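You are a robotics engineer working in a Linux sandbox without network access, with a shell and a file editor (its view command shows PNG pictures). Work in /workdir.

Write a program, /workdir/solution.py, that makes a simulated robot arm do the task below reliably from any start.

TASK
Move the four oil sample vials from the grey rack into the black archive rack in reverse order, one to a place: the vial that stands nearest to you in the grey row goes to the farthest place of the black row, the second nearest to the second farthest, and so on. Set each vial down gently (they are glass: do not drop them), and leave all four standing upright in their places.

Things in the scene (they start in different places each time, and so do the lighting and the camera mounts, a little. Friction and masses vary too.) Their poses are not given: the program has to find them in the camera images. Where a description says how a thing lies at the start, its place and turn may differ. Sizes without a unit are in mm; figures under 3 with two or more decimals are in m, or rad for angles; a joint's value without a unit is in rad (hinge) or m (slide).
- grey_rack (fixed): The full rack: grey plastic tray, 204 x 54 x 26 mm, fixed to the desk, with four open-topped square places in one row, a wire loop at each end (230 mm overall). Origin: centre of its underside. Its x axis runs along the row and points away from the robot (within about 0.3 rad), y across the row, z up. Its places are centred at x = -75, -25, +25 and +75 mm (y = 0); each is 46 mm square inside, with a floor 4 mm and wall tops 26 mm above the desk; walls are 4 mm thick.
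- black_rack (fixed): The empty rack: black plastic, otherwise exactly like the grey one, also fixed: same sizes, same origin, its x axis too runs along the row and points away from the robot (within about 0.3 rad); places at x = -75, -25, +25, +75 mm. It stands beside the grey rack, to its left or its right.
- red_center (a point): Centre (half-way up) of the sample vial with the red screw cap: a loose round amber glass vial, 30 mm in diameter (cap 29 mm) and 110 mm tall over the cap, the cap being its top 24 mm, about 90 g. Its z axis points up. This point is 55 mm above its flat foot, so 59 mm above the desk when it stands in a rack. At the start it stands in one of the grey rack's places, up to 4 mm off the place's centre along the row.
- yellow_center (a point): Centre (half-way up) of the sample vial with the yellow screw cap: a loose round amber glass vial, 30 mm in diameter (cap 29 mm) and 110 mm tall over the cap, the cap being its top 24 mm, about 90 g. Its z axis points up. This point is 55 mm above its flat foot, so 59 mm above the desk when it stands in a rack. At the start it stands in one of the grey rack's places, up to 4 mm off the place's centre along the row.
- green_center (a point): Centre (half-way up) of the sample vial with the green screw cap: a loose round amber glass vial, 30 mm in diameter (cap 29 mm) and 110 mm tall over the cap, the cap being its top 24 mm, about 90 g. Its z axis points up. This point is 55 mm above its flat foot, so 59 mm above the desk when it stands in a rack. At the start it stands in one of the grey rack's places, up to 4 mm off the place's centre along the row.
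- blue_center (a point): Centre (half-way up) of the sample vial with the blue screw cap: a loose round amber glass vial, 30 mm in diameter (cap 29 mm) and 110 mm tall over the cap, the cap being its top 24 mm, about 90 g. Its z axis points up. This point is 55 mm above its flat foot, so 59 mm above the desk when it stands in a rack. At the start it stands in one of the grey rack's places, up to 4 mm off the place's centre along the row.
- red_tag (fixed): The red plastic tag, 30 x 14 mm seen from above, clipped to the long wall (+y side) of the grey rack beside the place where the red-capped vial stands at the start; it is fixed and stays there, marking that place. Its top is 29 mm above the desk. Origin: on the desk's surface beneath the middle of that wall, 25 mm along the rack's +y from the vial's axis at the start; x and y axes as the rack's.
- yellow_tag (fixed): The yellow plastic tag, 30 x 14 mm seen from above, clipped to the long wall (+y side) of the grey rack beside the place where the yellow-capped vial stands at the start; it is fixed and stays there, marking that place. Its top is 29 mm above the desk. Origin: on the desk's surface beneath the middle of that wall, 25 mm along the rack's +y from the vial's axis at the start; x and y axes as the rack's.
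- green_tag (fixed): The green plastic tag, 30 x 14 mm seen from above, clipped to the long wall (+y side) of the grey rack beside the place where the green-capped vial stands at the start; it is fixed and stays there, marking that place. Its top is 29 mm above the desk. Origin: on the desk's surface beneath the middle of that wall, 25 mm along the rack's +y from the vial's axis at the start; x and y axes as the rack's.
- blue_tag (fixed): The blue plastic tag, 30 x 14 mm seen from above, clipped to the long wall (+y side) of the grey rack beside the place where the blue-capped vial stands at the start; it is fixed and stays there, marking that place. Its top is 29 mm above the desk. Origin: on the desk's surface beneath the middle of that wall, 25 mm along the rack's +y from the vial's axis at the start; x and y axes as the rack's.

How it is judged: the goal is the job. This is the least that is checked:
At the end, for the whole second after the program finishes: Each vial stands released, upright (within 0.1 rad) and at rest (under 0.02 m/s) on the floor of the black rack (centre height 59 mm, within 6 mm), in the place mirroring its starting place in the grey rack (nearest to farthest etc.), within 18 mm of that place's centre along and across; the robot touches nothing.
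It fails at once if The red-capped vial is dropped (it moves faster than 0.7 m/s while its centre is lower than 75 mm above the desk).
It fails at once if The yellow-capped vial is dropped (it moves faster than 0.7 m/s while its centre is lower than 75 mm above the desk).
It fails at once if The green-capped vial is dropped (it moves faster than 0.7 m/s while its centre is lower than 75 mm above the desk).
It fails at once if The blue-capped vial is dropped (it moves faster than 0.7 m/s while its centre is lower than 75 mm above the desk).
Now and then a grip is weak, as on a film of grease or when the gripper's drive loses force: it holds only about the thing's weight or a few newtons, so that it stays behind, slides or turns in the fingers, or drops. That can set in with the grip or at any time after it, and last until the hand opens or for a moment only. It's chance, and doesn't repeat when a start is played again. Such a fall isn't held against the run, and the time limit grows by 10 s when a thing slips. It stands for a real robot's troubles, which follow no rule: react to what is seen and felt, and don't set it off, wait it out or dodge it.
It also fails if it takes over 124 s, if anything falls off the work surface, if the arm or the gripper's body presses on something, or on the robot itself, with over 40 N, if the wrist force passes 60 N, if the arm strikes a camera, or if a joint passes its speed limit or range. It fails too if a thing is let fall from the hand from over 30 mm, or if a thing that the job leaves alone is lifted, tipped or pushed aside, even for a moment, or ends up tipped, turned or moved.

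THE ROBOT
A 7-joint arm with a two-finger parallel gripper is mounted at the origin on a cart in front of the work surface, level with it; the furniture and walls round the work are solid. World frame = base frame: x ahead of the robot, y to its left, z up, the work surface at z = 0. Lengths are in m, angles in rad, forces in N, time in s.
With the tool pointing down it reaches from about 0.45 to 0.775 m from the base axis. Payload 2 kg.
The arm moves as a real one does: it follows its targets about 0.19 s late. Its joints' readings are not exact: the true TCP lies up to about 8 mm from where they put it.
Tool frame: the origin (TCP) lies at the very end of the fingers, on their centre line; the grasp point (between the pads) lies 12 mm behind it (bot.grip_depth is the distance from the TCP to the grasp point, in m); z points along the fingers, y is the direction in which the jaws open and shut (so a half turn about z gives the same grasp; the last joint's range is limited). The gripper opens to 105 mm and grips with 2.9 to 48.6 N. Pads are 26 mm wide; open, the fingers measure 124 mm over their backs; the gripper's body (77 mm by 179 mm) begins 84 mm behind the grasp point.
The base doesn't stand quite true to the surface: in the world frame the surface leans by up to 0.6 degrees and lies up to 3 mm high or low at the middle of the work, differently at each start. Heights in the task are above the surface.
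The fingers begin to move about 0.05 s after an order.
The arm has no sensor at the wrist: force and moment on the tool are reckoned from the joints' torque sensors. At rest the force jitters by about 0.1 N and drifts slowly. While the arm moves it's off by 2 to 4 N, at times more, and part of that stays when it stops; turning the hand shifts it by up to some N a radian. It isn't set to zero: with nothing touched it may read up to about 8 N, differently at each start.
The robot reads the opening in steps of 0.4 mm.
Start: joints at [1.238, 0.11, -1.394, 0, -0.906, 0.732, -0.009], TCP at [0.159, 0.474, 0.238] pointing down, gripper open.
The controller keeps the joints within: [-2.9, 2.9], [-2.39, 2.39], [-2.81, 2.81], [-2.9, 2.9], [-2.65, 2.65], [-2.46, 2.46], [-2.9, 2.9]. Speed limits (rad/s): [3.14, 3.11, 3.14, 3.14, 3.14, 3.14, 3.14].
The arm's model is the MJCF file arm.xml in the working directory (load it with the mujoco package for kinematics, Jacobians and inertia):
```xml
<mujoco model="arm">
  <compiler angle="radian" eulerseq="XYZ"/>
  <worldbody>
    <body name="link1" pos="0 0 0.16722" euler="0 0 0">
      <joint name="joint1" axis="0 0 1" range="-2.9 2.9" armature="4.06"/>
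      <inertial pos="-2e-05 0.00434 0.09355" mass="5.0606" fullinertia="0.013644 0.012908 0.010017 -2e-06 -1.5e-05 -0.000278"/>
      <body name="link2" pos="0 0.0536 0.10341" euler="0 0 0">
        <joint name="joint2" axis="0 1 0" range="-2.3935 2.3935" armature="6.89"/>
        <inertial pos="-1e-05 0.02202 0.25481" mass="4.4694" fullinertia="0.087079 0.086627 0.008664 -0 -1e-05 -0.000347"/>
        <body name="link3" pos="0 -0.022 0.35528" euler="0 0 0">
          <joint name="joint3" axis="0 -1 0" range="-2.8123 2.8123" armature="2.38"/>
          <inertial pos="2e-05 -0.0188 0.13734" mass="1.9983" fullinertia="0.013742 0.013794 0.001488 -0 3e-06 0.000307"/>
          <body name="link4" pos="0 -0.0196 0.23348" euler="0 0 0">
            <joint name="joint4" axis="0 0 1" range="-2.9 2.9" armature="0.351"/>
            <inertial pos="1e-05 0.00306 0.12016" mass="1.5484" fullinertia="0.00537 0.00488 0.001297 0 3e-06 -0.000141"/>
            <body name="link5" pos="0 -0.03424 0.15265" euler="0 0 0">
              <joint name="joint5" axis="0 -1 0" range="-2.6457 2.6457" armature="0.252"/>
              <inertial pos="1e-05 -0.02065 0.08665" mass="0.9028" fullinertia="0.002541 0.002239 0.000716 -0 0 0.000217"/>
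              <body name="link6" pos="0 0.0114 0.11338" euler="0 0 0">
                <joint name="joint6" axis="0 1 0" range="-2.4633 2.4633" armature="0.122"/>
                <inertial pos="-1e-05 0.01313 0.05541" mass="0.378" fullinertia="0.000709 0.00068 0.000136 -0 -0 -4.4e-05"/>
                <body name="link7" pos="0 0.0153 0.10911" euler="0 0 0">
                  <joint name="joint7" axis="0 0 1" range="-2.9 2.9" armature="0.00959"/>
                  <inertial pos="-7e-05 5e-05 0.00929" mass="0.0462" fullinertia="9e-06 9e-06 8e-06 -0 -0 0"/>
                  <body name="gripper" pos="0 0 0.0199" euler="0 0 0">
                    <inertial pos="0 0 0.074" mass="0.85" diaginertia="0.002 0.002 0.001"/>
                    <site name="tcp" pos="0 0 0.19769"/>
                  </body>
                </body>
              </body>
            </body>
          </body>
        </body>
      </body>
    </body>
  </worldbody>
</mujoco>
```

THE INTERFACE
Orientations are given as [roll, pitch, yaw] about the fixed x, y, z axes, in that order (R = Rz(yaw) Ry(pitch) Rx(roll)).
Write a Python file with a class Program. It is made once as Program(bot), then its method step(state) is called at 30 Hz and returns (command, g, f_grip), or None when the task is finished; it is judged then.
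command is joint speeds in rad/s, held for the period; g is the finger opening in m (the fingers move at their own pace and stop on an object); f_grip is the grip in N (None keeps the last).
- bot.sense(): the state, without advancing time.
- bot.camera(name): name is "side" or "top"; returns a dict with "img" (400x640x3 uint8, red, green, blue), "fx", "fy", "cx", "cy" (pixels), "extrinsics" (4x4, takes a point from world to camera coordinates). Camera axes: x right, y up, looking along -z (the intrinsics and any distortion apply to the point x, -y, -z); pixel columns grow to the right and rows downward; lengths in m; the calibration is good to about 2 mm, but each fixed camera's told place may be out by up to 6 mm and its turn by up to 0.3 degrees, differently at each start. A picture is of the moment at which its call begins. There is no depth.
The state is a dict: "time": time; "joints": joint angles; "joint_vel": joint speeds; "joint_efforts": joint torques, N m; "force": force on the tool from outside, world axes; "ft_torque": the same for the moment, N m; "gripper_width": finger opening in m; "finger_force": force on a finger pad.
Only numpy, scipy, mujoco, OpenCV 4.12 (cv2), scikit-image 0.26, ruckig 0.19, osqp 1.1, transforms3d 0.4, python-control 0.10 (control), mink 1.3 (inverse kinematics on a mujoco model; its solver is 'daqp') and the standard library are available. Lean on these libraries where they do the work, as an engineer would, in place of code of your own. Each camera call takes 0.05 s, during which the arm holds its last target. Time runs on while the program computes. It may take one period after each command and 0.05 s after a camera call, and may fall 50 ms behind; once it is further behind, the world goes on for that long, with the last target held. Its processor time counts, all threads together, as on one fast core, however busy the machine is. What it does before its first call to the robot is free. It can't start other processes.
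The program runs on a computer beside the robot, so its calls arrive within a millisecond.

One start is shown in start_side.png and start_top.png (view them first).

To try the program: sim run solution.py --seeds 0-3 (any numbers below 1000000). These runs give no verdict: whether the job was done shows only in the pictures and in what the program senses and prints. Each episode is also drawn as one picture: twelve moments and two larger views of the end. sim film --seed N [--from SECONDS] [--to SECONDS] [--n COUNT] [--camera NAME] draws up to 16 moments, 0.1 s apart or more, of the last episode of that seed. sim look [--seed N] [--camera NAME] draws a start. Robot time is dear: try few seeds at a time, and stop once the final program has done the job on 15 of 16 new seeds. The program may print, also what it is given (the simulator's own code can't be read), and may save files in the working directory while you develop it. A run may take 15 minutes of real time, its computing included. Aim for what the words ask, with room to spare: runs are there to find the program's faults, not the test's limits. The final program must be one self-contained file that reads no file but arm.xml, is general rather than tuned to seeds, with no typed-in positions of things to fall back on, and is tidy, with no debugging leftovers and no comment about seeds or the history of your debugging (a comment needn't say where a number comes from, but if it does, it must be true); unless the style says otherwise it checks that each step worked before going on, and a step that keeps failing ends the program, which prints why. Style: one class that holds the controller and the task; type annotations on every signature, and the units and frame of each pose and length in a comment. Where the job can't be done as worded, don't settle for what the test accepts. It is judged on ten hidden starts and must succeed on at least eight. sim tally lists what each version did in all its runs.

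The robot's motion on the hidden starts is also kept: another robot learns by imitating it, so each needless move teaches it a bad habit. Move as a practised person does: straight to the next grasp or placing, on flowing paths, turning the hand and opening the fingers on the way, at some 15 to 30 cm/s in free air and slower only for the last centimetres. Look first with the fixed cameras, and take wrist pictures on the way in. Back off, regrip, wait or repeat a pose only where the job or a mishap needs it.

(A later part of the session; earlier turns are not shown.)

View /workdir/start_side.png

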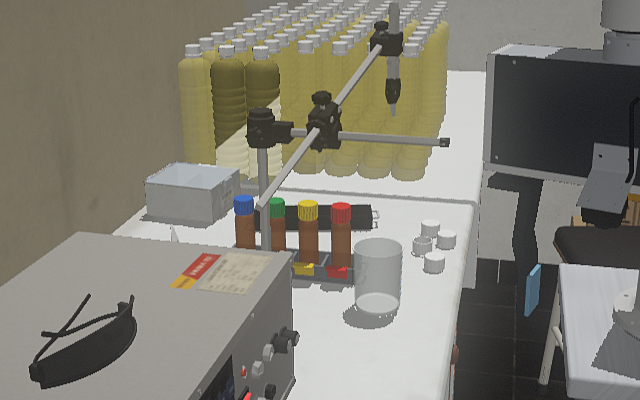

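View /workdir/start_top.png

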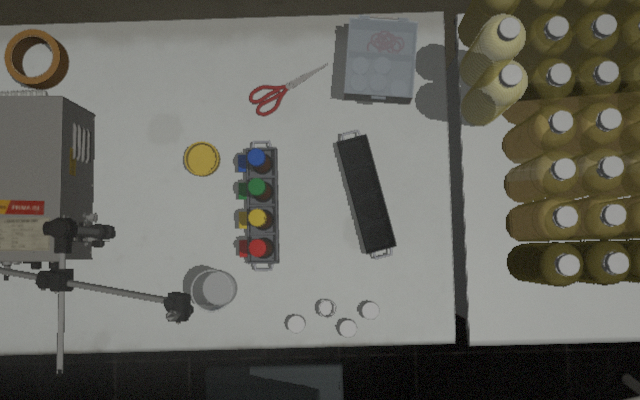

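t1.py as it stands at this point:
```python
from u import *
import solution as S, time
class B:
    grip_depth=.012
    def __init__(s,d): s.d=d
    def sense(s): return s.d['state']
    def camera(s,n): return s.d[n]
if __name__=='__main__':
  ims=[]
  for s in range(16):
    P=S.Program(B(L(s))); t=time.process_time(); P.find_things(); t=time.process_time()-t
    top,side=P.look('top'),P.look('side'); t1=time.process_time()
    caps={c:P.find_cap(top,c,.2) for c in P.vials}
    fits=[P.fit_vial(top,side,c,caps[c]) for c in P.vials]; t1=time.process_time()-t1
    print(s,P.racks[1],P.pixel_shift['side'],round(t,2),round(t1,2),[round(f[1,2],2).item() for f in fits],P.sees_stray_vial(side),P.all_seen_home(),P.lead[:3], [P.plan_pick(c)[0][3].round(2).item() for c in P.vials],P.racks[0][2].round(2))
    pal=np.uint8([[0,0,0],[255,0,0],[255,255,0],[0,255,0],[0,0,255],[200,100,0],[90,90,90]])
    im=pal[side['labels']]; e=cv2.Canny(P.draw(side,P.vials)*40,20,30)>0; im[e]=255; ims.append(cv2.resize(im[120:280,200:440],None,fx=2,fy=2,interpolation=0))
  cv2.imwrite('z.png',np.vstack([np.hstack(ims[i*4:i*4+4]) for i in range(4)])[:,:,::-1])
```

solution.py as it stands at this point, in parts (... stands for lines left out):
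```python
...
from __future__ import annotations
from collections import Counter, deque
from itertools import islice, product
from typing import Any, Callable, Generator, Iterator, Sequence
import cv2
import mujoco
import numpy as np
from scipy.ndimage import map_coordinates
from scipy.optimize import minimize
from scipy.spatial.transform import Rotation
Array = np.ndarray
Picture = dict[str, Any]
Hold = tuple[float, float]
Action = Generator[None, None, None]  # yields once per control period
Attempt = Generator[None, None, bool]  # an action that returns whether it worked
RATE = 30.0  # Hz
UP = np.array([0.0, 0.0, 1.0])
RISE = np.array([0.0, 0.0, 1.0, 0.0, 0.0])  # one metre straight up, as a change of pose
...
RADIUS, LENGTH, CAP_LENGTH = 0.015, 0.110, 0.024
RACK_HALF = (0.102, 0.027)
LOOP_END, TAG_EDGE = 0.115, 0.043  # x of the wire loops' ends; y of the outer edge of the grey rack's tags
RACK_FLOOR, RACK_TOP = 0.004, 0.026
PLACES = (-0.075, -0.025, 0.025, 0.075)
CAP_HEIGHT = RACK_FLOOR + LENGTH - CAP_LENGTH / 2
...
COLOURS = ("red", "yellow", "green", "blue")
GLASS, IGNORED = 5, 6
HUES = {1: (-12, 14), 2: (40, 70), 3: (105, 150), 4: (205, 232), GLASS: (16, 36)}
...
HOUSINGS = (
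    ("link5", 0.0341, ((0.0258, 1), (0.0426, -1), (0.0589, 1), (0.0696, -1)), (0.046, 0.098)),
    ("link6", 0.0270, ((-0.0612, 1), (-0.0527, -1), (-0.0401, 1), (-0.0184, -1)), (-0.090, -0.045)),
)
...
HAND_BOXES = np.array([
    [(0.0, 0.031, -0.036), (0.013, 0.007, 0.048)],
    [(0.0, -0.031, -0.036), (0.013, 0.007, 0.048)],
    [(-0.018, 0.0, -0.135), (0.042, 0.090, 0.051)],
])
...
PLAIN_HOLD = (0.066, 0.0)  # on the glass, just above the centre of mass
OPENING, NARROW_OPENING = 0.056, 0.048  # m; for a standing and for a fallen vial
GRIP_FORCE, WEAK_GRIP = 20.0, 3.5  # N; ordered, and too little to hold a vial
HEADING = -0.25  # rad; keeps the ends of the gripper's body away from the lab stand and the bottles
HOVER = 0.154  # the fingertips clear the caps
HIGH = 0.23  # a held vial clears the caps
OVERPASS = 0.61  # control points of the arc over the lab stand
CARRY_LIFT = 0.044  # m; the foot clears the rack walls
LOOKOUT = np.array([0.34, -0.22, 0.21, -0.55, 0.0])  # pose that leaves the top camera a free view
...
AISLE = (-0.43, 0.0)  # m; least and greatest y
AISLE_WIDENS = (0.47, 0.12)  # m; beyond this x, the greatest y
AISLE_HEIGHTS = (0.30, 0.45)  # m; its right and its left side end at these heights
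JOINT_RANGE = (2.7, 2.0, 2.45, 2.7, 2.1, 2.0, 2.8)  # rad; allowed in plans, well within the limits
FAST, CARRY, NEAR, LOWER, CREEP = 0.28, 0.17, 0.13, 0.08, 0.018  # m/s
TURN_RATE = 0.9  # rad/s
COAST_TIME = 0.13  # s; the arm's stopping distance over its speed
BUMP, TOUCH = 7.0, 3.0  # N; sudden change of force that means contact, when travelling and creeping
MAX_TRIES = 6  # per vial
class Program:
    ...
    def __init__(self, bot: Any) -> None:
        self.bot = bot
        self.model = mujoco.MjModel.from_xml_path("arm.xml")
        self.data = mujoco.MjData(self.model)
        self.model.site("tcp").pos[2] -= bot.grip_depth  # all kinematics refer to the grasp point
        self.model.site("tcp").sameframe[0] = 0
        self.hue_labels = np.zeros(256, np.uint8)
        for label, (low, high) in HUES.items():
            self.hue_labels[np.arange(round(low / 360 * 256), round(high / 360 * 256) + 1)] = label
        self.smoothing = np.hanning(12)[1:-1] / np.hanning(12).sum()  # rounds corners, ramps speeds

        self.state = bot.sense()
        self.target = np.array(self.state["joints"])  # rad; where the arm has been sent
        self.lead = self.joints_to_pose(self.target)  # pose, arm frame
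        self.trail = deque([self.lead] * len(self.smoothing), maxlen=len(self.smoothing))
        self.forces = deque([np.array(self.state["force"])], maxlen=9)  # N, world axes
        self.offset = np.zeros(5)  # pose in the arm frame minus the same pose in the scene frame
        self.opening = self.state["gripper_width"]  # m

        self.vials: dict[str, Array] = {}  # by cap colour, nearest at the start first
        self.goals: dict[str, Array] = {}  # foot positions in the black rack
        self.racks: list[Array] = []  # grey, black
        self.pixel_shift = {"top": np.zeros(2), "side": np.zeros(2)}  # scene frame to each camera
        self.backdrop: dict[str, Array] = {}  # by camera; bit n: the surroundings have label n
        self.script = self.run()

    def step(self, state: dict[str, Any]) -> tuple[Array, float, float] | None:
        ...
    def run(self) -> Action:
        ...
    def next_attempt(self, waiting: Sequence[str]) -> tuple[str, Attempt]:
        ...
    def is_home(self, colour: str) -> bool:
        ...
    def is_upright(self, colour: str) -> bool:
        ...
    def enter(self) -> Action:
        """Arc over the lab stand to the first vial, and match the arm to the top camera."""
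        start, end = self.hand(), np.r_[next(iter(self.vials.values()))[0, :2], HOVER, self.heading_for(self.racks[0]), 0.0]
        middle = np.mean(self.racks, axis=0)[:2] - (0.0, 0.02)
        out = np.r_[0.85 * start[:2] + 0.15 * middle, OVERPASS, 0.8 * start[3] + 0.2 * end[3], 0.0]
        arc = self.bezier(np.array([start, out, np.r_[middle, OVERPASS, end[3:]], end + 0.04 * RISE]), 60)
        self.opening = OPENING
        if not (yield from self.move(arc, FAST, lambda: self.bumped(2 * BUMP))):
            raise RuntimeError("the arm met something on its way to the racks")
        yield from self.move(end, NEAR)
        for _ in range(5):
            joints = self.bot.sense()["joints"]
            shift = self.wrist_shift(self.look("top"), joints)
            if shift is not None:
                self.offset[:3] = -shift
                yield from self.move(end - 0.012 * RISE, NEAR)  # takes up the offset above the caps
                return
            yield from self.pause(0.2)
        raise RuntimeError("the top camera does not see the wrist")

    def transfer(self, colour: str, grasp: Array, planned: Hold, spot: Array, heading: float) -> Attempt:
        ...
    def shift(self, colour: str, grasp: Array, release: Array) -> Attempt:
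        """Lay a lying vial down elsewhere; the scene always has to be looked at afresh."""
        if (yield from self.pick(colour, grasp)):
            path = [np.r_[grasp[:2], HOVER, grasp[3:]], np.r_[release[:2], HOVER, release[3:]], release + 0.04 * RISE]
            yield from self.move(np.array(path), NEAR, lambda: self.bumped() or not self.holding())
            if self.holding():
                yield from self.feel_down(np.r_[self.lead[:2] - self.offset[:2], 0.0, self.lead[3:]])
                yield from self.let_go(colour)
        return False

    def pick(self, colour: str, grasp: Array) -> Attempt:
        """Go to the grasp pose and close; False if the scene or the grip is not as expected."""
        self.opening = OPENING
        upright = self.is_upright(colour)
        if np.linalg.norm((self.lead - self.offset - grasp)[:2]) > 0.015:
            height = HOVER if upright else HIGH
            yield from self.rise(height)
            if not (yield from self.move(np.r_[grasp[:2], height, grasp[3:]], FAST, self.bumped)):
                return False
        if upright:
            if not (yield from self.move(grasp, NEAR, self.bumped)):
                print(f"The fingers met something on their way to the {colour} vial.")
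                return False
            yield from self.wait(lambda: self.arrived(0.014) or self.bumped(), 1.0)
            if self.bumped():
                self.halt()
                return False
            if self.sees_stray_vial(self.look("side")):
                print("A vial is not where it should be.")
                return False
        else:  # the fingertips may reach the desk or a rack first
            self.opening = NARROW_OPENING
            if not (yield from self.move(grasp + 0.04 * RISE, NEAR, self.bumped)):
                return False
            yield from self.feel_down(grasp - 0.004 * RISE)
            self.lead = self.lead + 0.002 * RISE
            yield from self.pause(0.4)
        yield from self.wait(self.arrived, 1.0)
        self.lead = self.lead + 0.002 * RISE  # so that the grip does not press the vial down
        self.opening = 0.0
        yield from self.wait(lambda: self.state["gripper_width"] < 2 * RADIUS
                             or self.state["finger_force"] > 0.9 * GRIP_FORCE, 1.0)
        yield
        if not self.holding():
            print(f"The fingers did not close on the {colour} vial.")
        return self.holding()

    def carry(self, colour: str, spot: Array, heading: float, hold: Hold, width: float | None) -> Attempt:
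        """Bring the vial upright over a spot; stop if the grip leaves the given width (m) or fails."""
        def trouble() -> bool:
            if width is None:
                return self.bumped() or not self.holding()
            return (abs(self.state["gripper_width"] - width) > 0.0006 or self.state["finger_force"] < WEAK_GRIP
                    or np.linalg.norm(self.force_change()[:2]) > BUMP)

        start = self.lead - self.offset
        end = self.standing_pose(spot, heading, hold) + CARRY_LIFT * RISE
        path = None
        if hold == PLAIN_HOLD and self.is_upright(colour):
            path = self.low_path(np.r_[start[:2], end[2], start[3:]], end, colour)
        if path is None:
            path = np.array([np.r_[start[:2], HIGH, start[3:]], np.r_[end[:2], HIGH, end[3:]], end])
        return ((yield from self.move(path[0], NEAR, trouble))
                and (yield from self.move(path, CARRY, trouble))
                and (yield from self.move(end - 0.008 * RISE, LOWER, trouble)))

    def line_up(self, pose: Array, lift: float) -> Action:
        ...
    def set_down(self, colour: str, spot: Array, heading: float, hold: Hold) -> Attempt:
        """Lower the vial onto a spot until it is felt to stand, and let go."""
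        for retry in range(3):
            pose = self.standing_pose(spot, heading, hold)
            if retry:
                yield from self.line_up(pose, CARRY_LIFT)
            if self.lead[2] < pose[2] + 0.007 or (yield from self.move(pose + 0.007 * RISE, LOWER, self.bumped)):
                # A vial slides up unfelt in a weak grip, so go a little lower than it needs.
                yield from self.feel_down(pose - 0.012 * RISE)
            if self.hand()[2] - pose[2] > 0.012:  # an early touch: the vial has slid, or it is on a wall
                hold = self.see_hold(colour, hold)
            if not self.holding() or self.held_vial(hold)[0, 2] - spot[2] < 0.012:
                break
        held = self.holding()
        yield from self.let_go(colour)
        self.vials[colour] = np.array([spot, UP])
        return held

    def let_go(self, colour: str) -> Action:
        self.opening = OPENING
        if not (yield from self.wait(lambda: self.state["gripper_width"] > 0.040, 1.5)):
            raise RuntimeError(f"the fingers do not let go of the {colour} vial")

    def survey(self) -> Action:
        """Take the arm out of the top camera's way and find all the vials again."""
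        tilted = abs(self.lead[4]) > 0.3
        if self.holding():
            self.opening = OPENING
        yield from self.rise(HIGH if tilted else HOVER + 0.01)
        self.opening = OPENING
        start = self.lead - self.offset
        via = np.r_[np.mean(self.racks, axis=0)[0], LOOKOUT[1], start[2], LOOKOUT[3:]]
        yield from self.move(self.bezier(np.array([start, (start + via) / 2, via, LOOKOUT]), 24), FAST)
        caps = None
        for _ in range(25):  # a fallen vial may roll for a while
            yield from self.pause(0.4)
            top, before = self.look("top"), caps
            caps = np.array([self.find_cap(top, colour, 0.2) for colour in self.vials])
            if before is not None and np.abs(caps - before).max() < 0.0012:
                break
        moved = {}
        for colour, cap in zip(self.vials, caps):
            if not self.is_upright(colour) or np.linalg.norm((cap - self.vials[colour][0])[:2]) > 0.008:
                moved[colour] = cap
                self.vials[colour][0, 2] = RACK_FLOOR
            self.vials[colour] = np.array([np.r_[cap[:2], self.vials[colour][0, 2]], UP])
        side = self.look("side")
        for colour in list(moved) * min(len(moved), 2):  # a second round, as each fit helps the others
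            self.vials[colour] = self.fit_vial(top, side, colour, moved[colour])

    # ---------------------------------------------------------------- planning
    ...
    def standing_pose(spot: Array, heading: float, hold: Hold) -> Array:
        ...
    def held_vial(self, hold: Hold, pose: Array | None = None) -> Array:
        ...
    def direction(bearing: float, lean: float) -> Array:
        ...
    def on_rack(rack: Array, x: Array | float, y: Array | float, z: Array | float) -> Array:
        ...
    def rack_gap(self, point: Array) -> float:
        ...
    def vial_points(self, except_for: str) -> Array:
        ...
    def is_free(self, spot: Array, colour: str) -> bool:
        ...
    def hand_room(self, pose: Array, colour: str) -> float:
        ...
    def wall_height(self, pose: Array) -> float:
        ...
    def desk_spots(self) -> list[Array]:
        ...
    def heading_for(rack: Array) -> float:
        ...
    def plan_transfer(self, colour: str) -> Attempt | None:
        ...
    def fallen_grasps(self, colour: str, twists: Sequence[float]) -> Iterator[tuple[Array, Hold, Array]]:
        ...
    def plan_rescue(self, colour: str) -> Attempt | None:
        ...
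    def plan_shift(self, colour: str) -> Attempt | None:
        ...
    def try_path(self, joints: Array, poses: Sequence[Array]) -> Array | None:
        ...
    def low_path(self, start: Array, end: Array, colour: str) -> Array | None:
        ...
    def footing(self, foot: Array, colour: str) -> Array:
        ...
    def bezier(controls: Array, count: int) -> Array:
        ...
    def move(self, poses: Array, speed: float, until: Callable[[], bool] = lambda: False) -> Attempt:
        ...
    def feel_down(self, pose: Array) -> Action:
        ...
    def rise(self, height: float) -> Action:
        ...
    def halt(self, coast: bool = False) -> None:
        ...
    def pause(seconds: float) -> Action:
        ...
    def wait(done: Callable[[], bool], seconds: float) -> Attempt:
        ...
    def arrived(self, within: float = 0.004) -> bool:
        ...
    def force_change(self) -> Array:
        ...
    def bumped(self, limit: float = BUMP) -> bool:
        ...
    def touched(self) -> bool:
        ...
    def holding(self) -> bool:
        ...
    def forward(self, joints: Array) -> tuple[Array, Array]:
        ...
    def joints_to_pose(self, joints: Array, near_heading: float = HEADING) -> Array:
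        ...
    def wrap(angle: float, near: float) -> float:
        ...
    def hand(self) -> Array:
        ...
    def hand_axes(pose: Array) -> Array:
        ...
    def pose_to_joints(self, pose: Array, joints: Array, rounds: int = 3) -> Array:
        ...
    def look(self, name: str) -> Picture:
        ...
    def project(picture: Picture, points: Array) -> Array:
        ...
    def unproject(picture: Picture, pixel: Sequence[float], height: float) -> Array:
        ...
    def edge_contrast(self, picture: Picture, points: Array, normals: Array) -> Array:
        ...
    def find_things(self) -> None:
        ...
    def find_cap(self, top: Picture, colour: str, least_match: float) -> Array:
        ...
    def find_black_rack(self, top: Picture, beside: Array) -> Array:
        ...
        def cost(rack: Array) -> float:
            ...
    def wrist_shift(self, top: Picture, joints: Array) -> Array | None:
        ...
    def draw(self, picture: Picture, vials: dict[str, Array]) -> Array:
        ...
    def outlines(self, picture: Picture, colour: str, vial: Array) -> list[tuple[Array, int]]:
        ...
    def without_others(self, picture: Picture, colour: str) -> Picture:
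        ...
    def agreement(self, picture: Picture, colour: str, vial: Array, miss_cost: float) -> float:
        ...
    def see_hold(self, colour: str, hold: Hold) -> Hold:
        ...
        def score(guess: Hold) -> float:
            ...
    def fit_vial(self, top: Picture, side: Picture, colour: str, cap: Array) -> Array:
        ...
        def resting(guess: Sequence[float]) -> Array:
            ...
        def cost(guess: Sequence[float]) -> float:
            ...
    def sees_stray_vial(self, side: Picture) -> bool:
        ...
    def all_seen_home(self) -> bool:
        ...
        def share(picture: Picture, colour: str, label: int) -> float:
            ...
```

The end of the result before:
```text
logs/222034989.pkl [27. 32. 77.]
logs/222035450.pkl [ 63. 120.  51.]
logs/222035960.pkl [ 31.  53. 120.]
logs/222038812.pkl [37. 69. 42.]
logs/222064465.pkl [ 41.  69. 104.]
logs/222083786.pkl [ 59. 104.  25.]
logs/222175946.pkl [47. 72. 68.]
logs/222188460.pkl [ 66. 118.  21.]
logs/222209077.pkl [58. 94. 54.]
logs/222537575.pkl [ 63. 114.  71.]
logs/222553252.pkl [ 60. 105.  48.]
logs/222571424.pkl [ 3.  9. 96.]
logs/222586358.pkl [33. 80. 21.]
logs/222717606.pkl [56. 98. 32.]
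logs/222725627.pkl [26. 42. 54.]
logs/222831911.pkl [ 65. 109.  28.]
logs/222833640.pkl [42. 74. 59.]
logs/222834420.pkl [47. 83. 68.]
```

```bash
cd /workdir; python - <<'E'
s=open('/workdir/solution.py').read()
def rep(a,b,new):
    global s
    i=s.index(a); j=s.index(b,i); s=s[:i]+new+s[j:]
def sub(a,b):
    global s
    assert a in s,a
    s=s.replace(a,b)
sub('''        start, end = self.hand(), np.r_[next(iter(self.vials.values()))[0, :2], HOVER, self.heading_for(self.racks[0]), 0.0]
''','''        start, first = self.hand(), next(iter(self.vials.values()))
        end = np.r_[first[0, :2], HOVER, self.heading_for(self.racks[0]), 0.0]
''')
sub('''        if np.linalg.norm((self.lead - self.offset - grasp)[:2]) > 0.015:
''','''        away = self.lead - self.offset - grasp
        if np.linalg.norm(away[:2]) > 0.015 or abs(away[3]) > 0.35:  # else the fingers are already round it
''')
sub('''            if self.sees_stray_vial(self.look("side")):
                print("A vial is not where it should be.")
                return False
''','''            if not self.surveyed and self.sees_stray_vial(self.look("side")):
                print("A vial is not where it should be.")
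                return False
''')
sub('''        self.opening = 0.0
        yield from''','''        self.opening, self.surveyed = 0.0, False
        yield from''')
sub('''        self.script = self.run()''','''        self.surveyed = True  # no vial has been touched since all were found
        self.script = self.run()''')
sub('''colour, moved[colour])
''','''colour, moved[colour])
        self.surveyed = True
''')
sub("if hold == PLAIN_HOLD and self.is_upright(colour):","if hold == PLAIN_HOLD and start[2] < end[2]:")
rep("            if not self.holding() or self.held_vial(hold)[0, 2]","    def let_go",'''            miss = self.held_vial(hold)[0] - spot
            stands = self.holding() and miss[2] < 0.012 and np.linalg.norm(miss[:2]) < 0.012
            if stands or not self.holding():
                break
        yield from self.let_go(colour)
        self.vials[colour] = np.array([spot, UP])
        if not stands:
            print(f"The {colour} vial may not be standing where it was meant to.")
        return stands

''')
sub('''        tilted = abs(self.lead[4]) > 0.3
        if self.holding():
            self.opening = OPENING
        yield from self.rise(HIGH if tilted else HOVER + 0.01)
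''','''        if self.holding():
            yield from self.feel_down(self.lead - self.offset - self.lead[2] * RISE)
            self.opening = OPENING
        yield from self.rise(HIGH if abs(self.lead[4]) > 0.3 else HOVER + 0.01)
''')
sub('''            if self.bumped():
                self.halt()
                return False
''','''            if self.bumped():
                print(f"The fingers met something beside the {colour} vial.")
                self.halt()
                return False
''')
open('/workdir/solution.py','w').write(s)
E
awk 'length>120{print FNR": "$0}' solution.py
mkdir -p lk; for s in $(seq 100 159); do sim look --seed $s --camera top >/dev/null; mv pics/look_$s*.png lk/$s.png; done
cat > t4.py <<'E'
from t1 import *
import glob
d=L(0); R=[]; ims=[]
for f in sorted(glob.glob('lk/*.png')):
    d['top']=dict(d['top'],img=np.ascontiguousarray(cv2.imread(f)[:,:,::-1])); P=S.Program(B(d))
    try: P.find_things()
    except RuntimeError as e: print(f,e); continue
    top=dict(d['top'],eye=np.linalg.inv(d['top']['extrinsics'])[:3,3]); im=top['img'].copy()
    cv2.polylines(im,[np.int32(P.project(top,P.on_rack(P.racks[1],np.array([-1,1,1,-1])*.102,np.array([-1,-1,1,1])*.027,.026))*8)],True,(255,0,255),1,cv2.LINE_AA,3)
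    for v in P.vials.values(): cv2.circle(im,tuple(np.int32(P.project(top,v[0]+.098*S.UP).round())),2,(255,255,255),-1)
    ims.append(im[100:300,180:460]); R.append(np.r_[P.racks[0],P.racks[1]])
    cs=list(P.vials)
    for c in cs:
        a=P.plan_transfer(c); l=a.gi_frame.f_locals; g=l['grasp']; e=P.standing_pose(l['spot'],l['heading'],S.PLAIN_HOLD)
        if P.low_path(g,e,c) is None or abs(g[3]-P.heading_for(P.racks[0]))>0 or P.hand_room(e,c)<.008: print(f,c,'odd',P.low_path(g,e,c) is None,g,P.hand_room(g,c),P.hand_room(e,c))
        P.vials[c]=np.array([P.goals[c],S.UP])
print(np.min(R,0),np.max(R,0))
ims+=[ims[0]*0]*(-len(ims)%7); cv2.imwrite('z.png',np.vstack([np.hstack(ims[i:i+7]) for i in range(0,len(ims),7)])[:,:,::-1])
E
python t4.py
```

View /workdir/z.png

```text
501:                 if astray.any() or np.linalg.norm(position - between[:3]) > 0.003 or (np.abs(joints) > JOINT_RANGE).any():
511:         curves = self.bezier(np.array([[start[:2], start[:2] + a, end[:2] - b, end[:2]] for a in arms for b in arms]), 20)
531:         return min((spot for spot in spots if self.is_free(spot, colour)), key=lambda spot: np.linalg.norm((spot - foot)[:2]))
659:         hue, saturation, value = cv2.split(cv2.cvtColor(cv2.GaussianBlur(picture["img"], (0, 0), 0.6), cv2.COLOR_RGB2HSV_FULL))
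805:         rims = np.int32(self.project(picture, rim + np.multiply.outer((0.0, LENGTH - CAP_LENGTH, LENGTH), axis)[:, None]).round())
861:         guesses = [(bearing, lean, 0.0, 0.0) for bearing in np.arange(24) * np.pi / 12 for lean in (0.25, 0.5, 0.8, 1.15, 1.57)]
mv: cannot stat 'pics/look_100*.png': No such file or directory
mv: cannot stat 'pics/look_101*.png': No such file or directory
mv: cannot stat 'pics/look_102*.png': No such file or directory
mv: cannot stat 'pics/look_103*.png': No such file or directory
mv: cannot stat 'pics/look_104*.png': No such file or directory
mv: cannot stat 'pics/look_105*.png': No such file or directory
mv: cannot stat 'pics/look_106*.png': No such file or directory
mv: cannot stat 'pics/look_107*.png': No such file or directory
mv: cannot stat 'pics/look_108*.png': No such file or directory
mv: cannot stat 'pics/look_109*.png': No such file or directory
mv: cannot stat 'pics/look_110*.png': No such file or directory
mv: cannot stat 'pics/look_111*.png': No such file or directory
mv: cannot stat 'pics/look_112*.png': No such file or directory
mv: cannot stat 'pics/look_113*.png': No such file or directory
mv: cannot stat 'pics/look_114*.png': No such file or directory
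mv: cannot stat 'pics/look_115*.png': No such file or directory
mv: cannot stat 'pics/look_116*.png': No such file or directory
mv: cannot stat 'pics/look_117*.png': No such file or directory
mv: cannot stat 'pics/look_118*.png': No such file or directory
mv: cannot stat 'pics/look_119*.png': No such file or directory
mv: cannot stat 'pics/look_120*.png': No such file or directory
mv: cannot stat 'pics/look_121*.png': No such file or directory
mv: cannot stat 'pics/look_122*.png': No such file or directory
mv: cannot stat 'pics/look_123*.png': No such file or directory
mv: cannot stat 'pics/look_124*.png': No such file or directory
mv: cannot stat 'pics/look_125*.png': No such file or directory
mv: cannot stat 'pics/look_126*.png': No such file or directory
mv: cannot stat 'pics/look_127*.png': No such file or directory
mv: cannot stat 'pics/look_128*.png': No such file or directory
mv: cannot stat 'pics/look_129*.png': No such file or directory
mv: cannot stat 'pics/look_130*.png': No such file or directory
mv: cannot stat 'pics/look_131*.png': No such file or directory
mv: cannot stat 'pics/look_132*.png': No such file or directory
mv: cannot stat 'pics/look_133*.png': No such file or directory
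mv: cannot stat 'pics/look_134*.png': No such file or directory
mv: cannot stat 'pics/look_135*.png': No such file or directory
mv: cannot stat 'pics/look_136*.png': No such file or directory
mv: cannot stat 'pics/look_137*.png': No such file or directory
mv: cannot stat 'pics/look_138*.png': No such file or directory
mv: cannot stat 'pics/look_139*.png': No such file or directory
mv: cannot stat 'pics/look_140*.png': No such file or directory
mv: cannot stat 'pics/look_141*.png': No such file or directory
mv: cannot stat 'pics/look_142*.png': No such file or directory
mv: cannot stat 'pics/look_143*.png': No such file or directory
mv: cannot stat 'pics/look_144*.png': No such file or directory
mv: cannot stat 'pics/look_145*.png': No such file or directory
mv: cannot stat 'pics/look_146*.png': No such file or directory
mv: cannot stat 'pics/look_147*.png': No such file or directory
mv: cannot stat 'pics/look_148*.png': No such file or directory
mv: cannot stat 'pics/look_149*.png': No such file or directory
mv: cannot stat 'pics/look_150*.png': No such file or directory
mv: cannot stat 'pics/look_151*.png': No such file or directory
mv: cannot stat 'pics/look_152*.png': No such file or directory
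mv: cannot stat 'pics/look_153*.png': No such file or directory
mv: cannot stat 'pics/look_154*.png': No such file or directory
mv: cannot stat 'pics/look_155*.png': No such file or directory
mv: cannot stat 'pics/look_156*.png': No such file or directory
mv: cannot stat 'pics/look_157*.png': No such file or directory
mv: cannot stat 'pics/look_158*.png': No such file or directory
mv: cannot stat 'pics/look_159*.png': No such file or directory
Traceback (most recent call last):
  File "/workdir/t4.py", line 17, in <module>
    print(np.min(R,0),np.max(R,0))
          ~~~~~~^^^^^
ValueError: zero-size array to reduction operation minimum which has no identity
```

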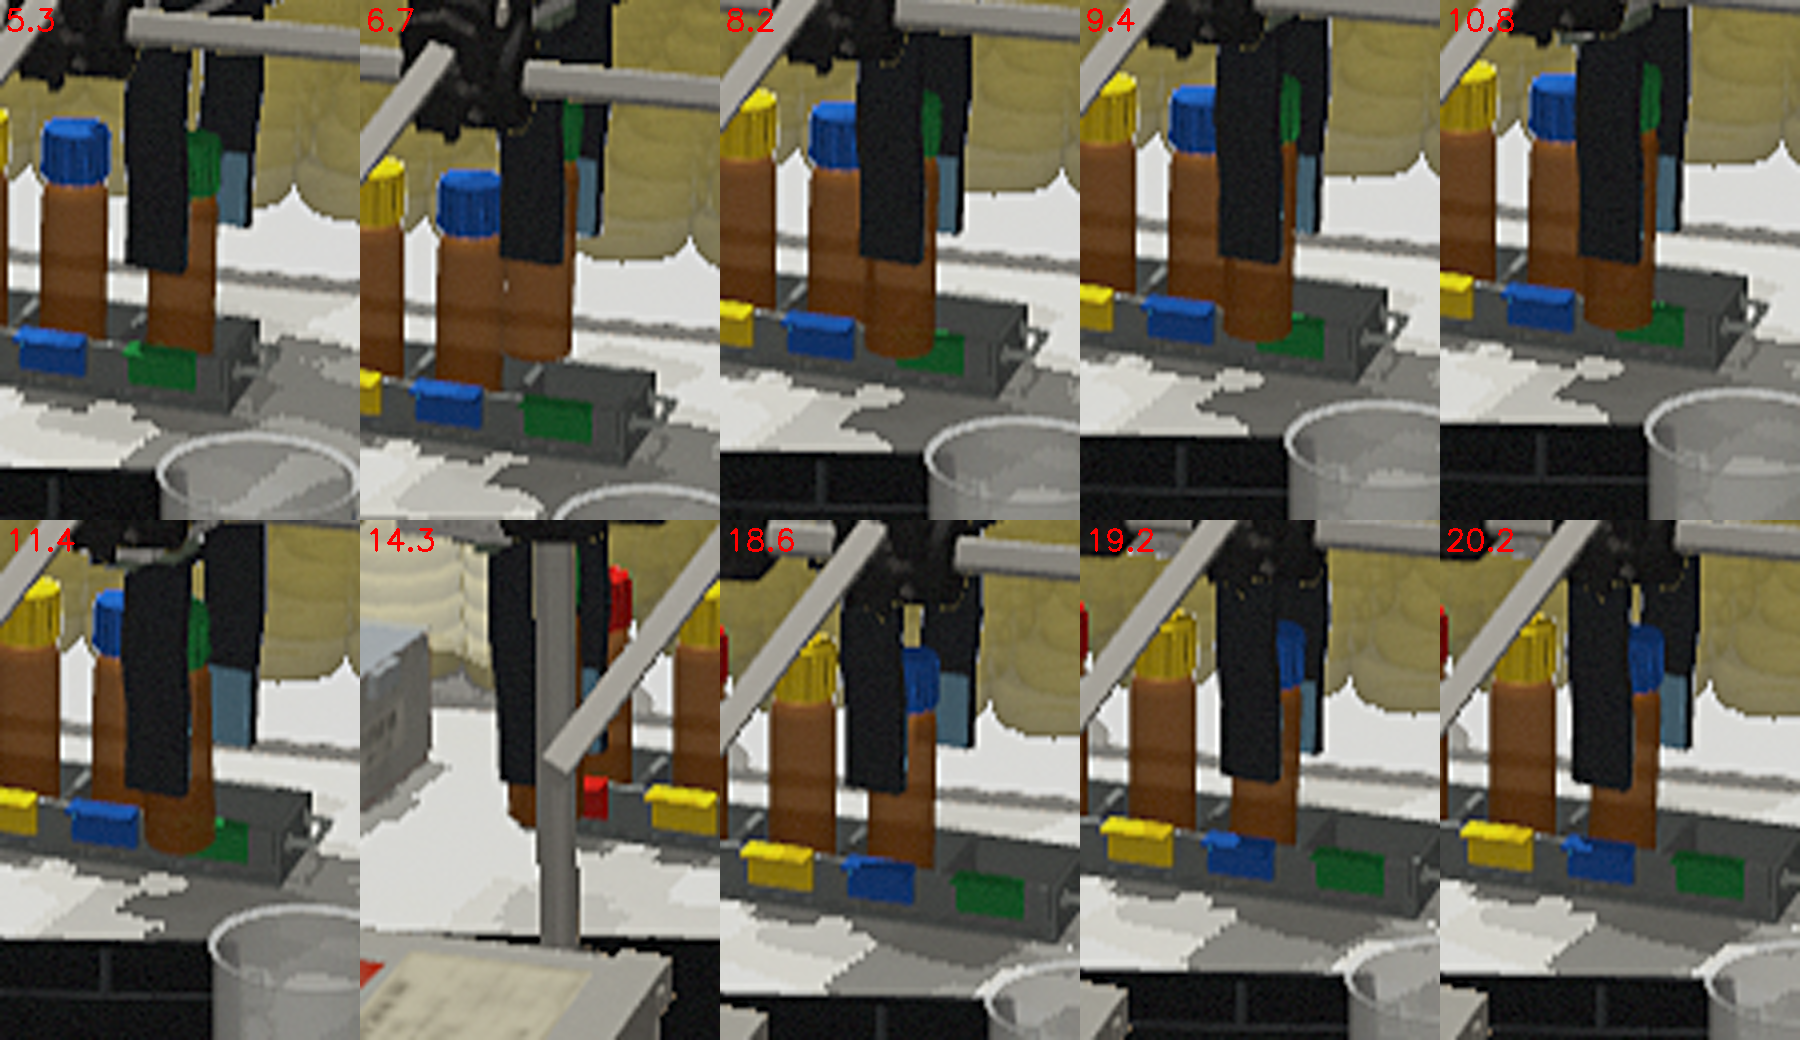

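```bash
cd /workdir; ls pics | grep look | tr '\n' ' ' | cut -c1-400; for f in pics/look_*; do n=$(echo $f | grep -o '[0-9]\+'|head -1); [ $n -gt 6 ] && mv $f lk/; done; ls lk | wc -l; python t4.py
```

View /workdir/z.png

```text
look_1.png look_10.png look_11.png look_12.png look_13.png look_14.png look_15.png look_16.png look_17.png look_18.png look_19.png look_2.png look_20.png look_21.png look_22.png look_23.png look_24.png look_25.png look_26.png look_27.png look_28.png look_29.png look_3.png look_30.png look_31.png look_32.png look_33.png look_34.png look_35.png look_36.png look_37.png look_38.png look_39.png look_4.
60
[ 0.4846 -0.316  -0.2802  0.4799 -0.3378 -0.26  ] [ 0.6131 -0.0071  0.3104  0.6027  0.0087  0.3151]
```

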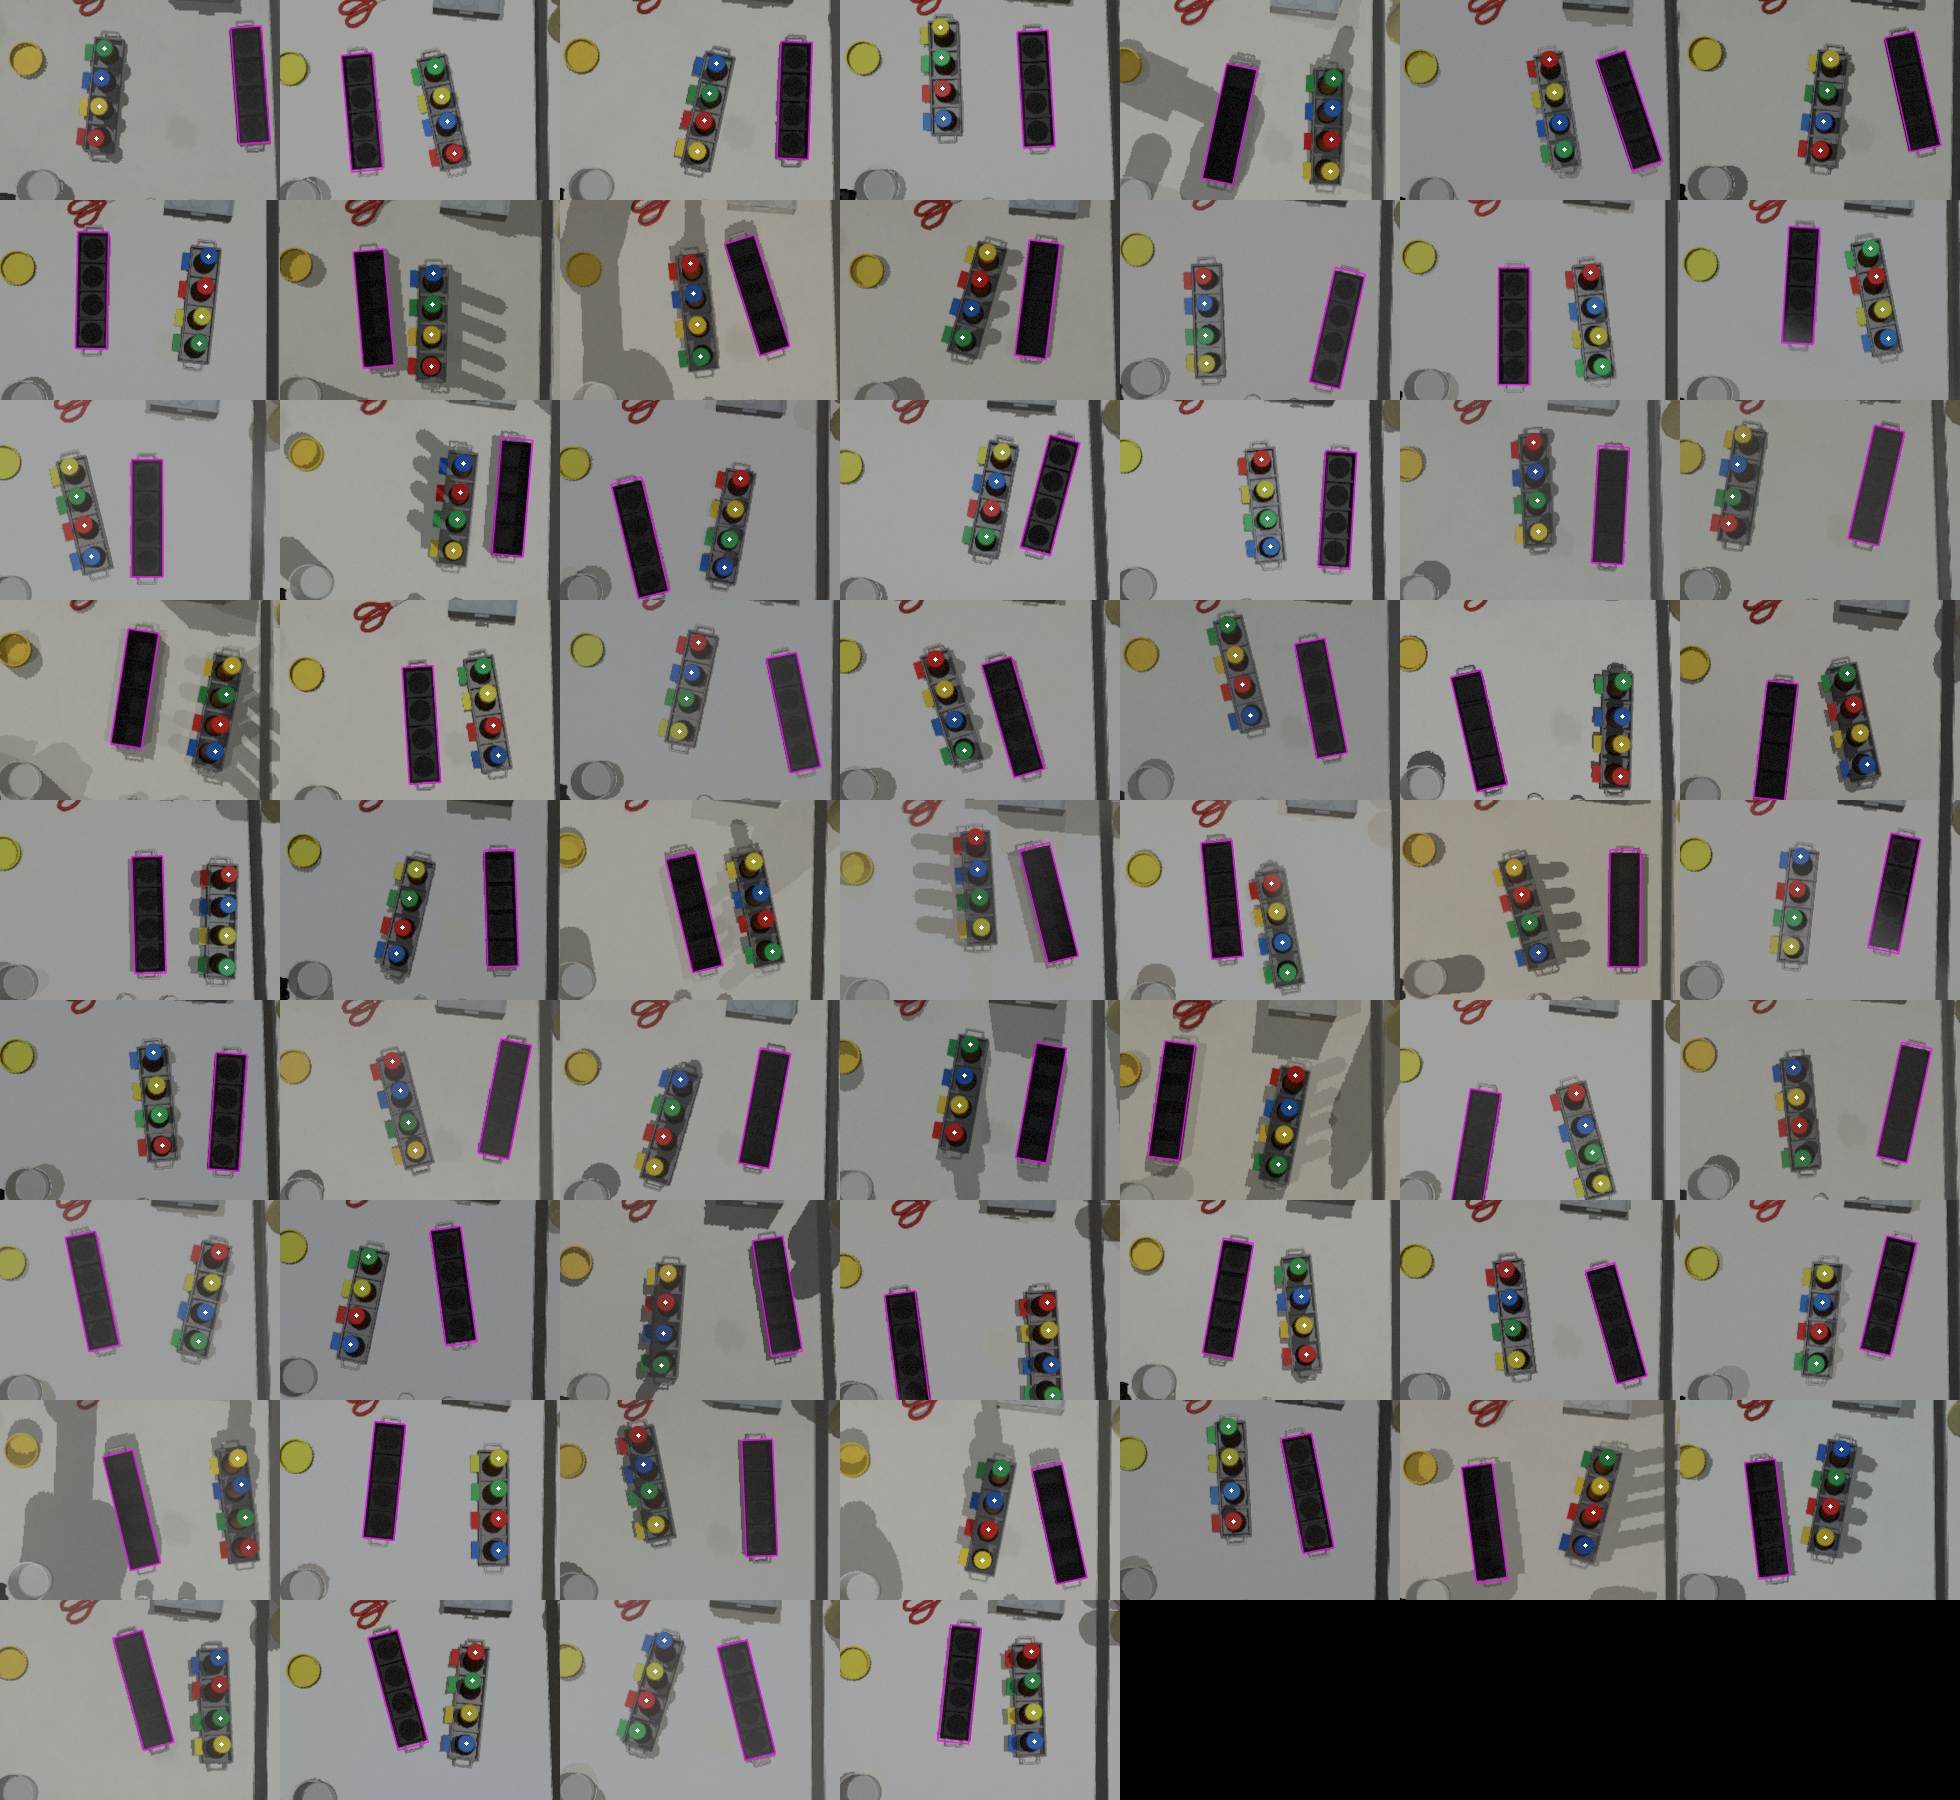

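```bash
cd /workdir; python - <<'E'
s=open('/workdir/solution.py').read()
def sub(a,b):
    global s
    assert a in s,a
    s=s.replace(a,b)
sub('''                if astray.any() or np.linalg.norm(position - between[:3]) > 0.003 or (np.abs(joints) > JOINT_RANGE).any():
''','''                out_of_reach = np.linalg.norm(position - between[:3]) > 0.003 or (np.abs(joints) > JOINT_RANGE).any()
                if astray.any() or out_of_reach:
''')
sub('''        curves = self.bezier(np.array([[start[:2], start[:2] + a, end[:2] - b, end[:2]] for a in arms for b in arms]), 20)
''','''        controls = [[start[:2], start[:2] + out, end[:2] - back, end[:2]] for out, back in product(arms, arms)]
        curves = self.bezier(np.array(controls), 20)
''')
sub('''        return min((spot for spot in spots if self.is_free(spot, colour)), key=lambda spot: np.linalg.norm((spot - foot)[:2]))
''','''        spots.sort(key=lambda spot: np.linalg.norm((spot - foot)[:2]))
        return next(spot for spot in spots if self.is_free(spot, colour))
''')
sub('''        hue, saturation, value = cv2.split(cv2.cvtColor(cv2.GaussianBlur(picture["img"], (0, 0), 0.6), cv2.COLOR_RGB2HSV_FULL))
''','''        smooth = cv2.GaussianBlur(picture["img"], (0, 0), 0.6)
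        hue, saturation, value = cv2.split(cv2.cvtColor(smooth, cv2.COLOR_RGB2HSV_FULL))
''')
sub('''        rims = np.int32(self.project(picture, rim + np.multiply.outer((0.0, LENGTH - CAP_LENGTH, LENGTH), axis)[:, None]).round())
''','''        rims = np.array([rim, rim + (LENGTH - CAP_LENGTH) * axis, rim + LENGTH * axis])
        rims = np.int32(self.project(picture, rims).round())
''')
sub('''        guesses = [(bearing, lean, 0.0, 0.0) for bearing in np.arange(24) * np.pi / 12 for lean in (0.25, 0.5, 0.8, 1.15, 1.57)]
''','''        guesses = product(np.arange(24) * np.pi / 12, (0.25, 0.5, 0.8, 1.15, 1.57), [0.0], [0.0])
''')
open('/workdir/solution.py','w').write(s)
E
cat > t5.py <<'E'
from t1 import *
import glob
d=L(0); o=[]
for f in sorted(glob.glob('lk/*.png')):
    img=np.ascontiguousarray(cv2.imread(f)[:,:,::-1]); d['top']=dict(d['top'],img=img); P=S.Program(B(d)); P.find_things(); r=[]
    for c in S.COLOURS:
        u,v=P.project(d['top'],P.vials[c][0]+.104*S.UP).round().astype(int); h=cv2.cvtColor(img[v-3:v+4,u-3:u+4].mean((0,1)).astype('f4')[None,None]/255,cv2.COLOR_RGB2HSV)[0,0]; h[0]=(h[0]+30)%360-30; r.append(h)
    o.append(r)
o=np.array(o); print(o.min(0),o.max(0),np.sort(o[:,:,1].min(1))[:8],sep='\n')
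# stray-pixel margin in logged runs
for f in sorted(glob.glob('logs/2220*')):
  d=pickle.load(open(f,'rb')); pics=d['pics']
  b=B({'state':d['log'][0][0],'top':pics[0][2],'side':pics[1][2]}); P=S.Program(b); P.find_things(); P.vials={c:np.array([g,S.UP]) for c,g in P.goals.items()}
  b.d['top'],b.d['side']=pics[-2][2],pics[-1][2]; top,side=P.look('top'),P.look('side'); r=[]
  for l,c in enumerate(S.COLOURS,1):
    sh=lambda p,l:(lambda x:np.mean((x==l)|(x==6)&(l!=5)&(p is side)))(p['labels'][P.draw(p,{c:P.vials[c]})==l])
    r.append([sh(top,l),sh(side,l),sh(side,5)])
  print(np.round(r,2).tolist())
E
python t5.py
```

```text
[[  1.0939   0.5818   0.5192]
 [ 45.7585   0.5092   0.5444]
 [128.4713   0.3881   0.3617]
 [210.5442   0.5224   0.4549]]
[[  3.927    0.8408   0.63  ]
 [ 62.0116   0.7664   0.7089]
 [137.3413   0.6789   0.5878]
 [221.4781   0.7911   0.6306]]
[0.3881 0.4321 0.433  0.4356 0.4428 0.4446 0.4717 0.4778]
[[0.92, 0.5, 0.64], [0.91, 0.99, 0.79], [0.0, 0.87, 0.8], [0.42, 0.9, 0.77]]
[[0.0, 0.93, 0.79], [0.35, 0.99, 0.76], [0.92, 0.35, 0.76], [0.93, 0.28, 0.21]]
[[0.0, 0.85, 0.76], [0.28, 0.86, 0.79], [0.87, 0.85, 0.8], [0.91, 0.65, 0.74]]
[[0.92, 0.56, 0.79], [0.27, 0.86, 0.83], [0.0, 0.82, 0.73], [0.96, 0.89, 0.81]]
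[[0.0, 0.91, 0.76], [0.84, 0.84, 0.48], [0.0, 0.81, 0.78], [0.86, 0.29, 0.26]]
[[0.95, 0.87, 0.48], [0.97, 0.65, 0.78], [0.78, 0.94, 0.78], [0.0, 0.88, 0.73]]
```

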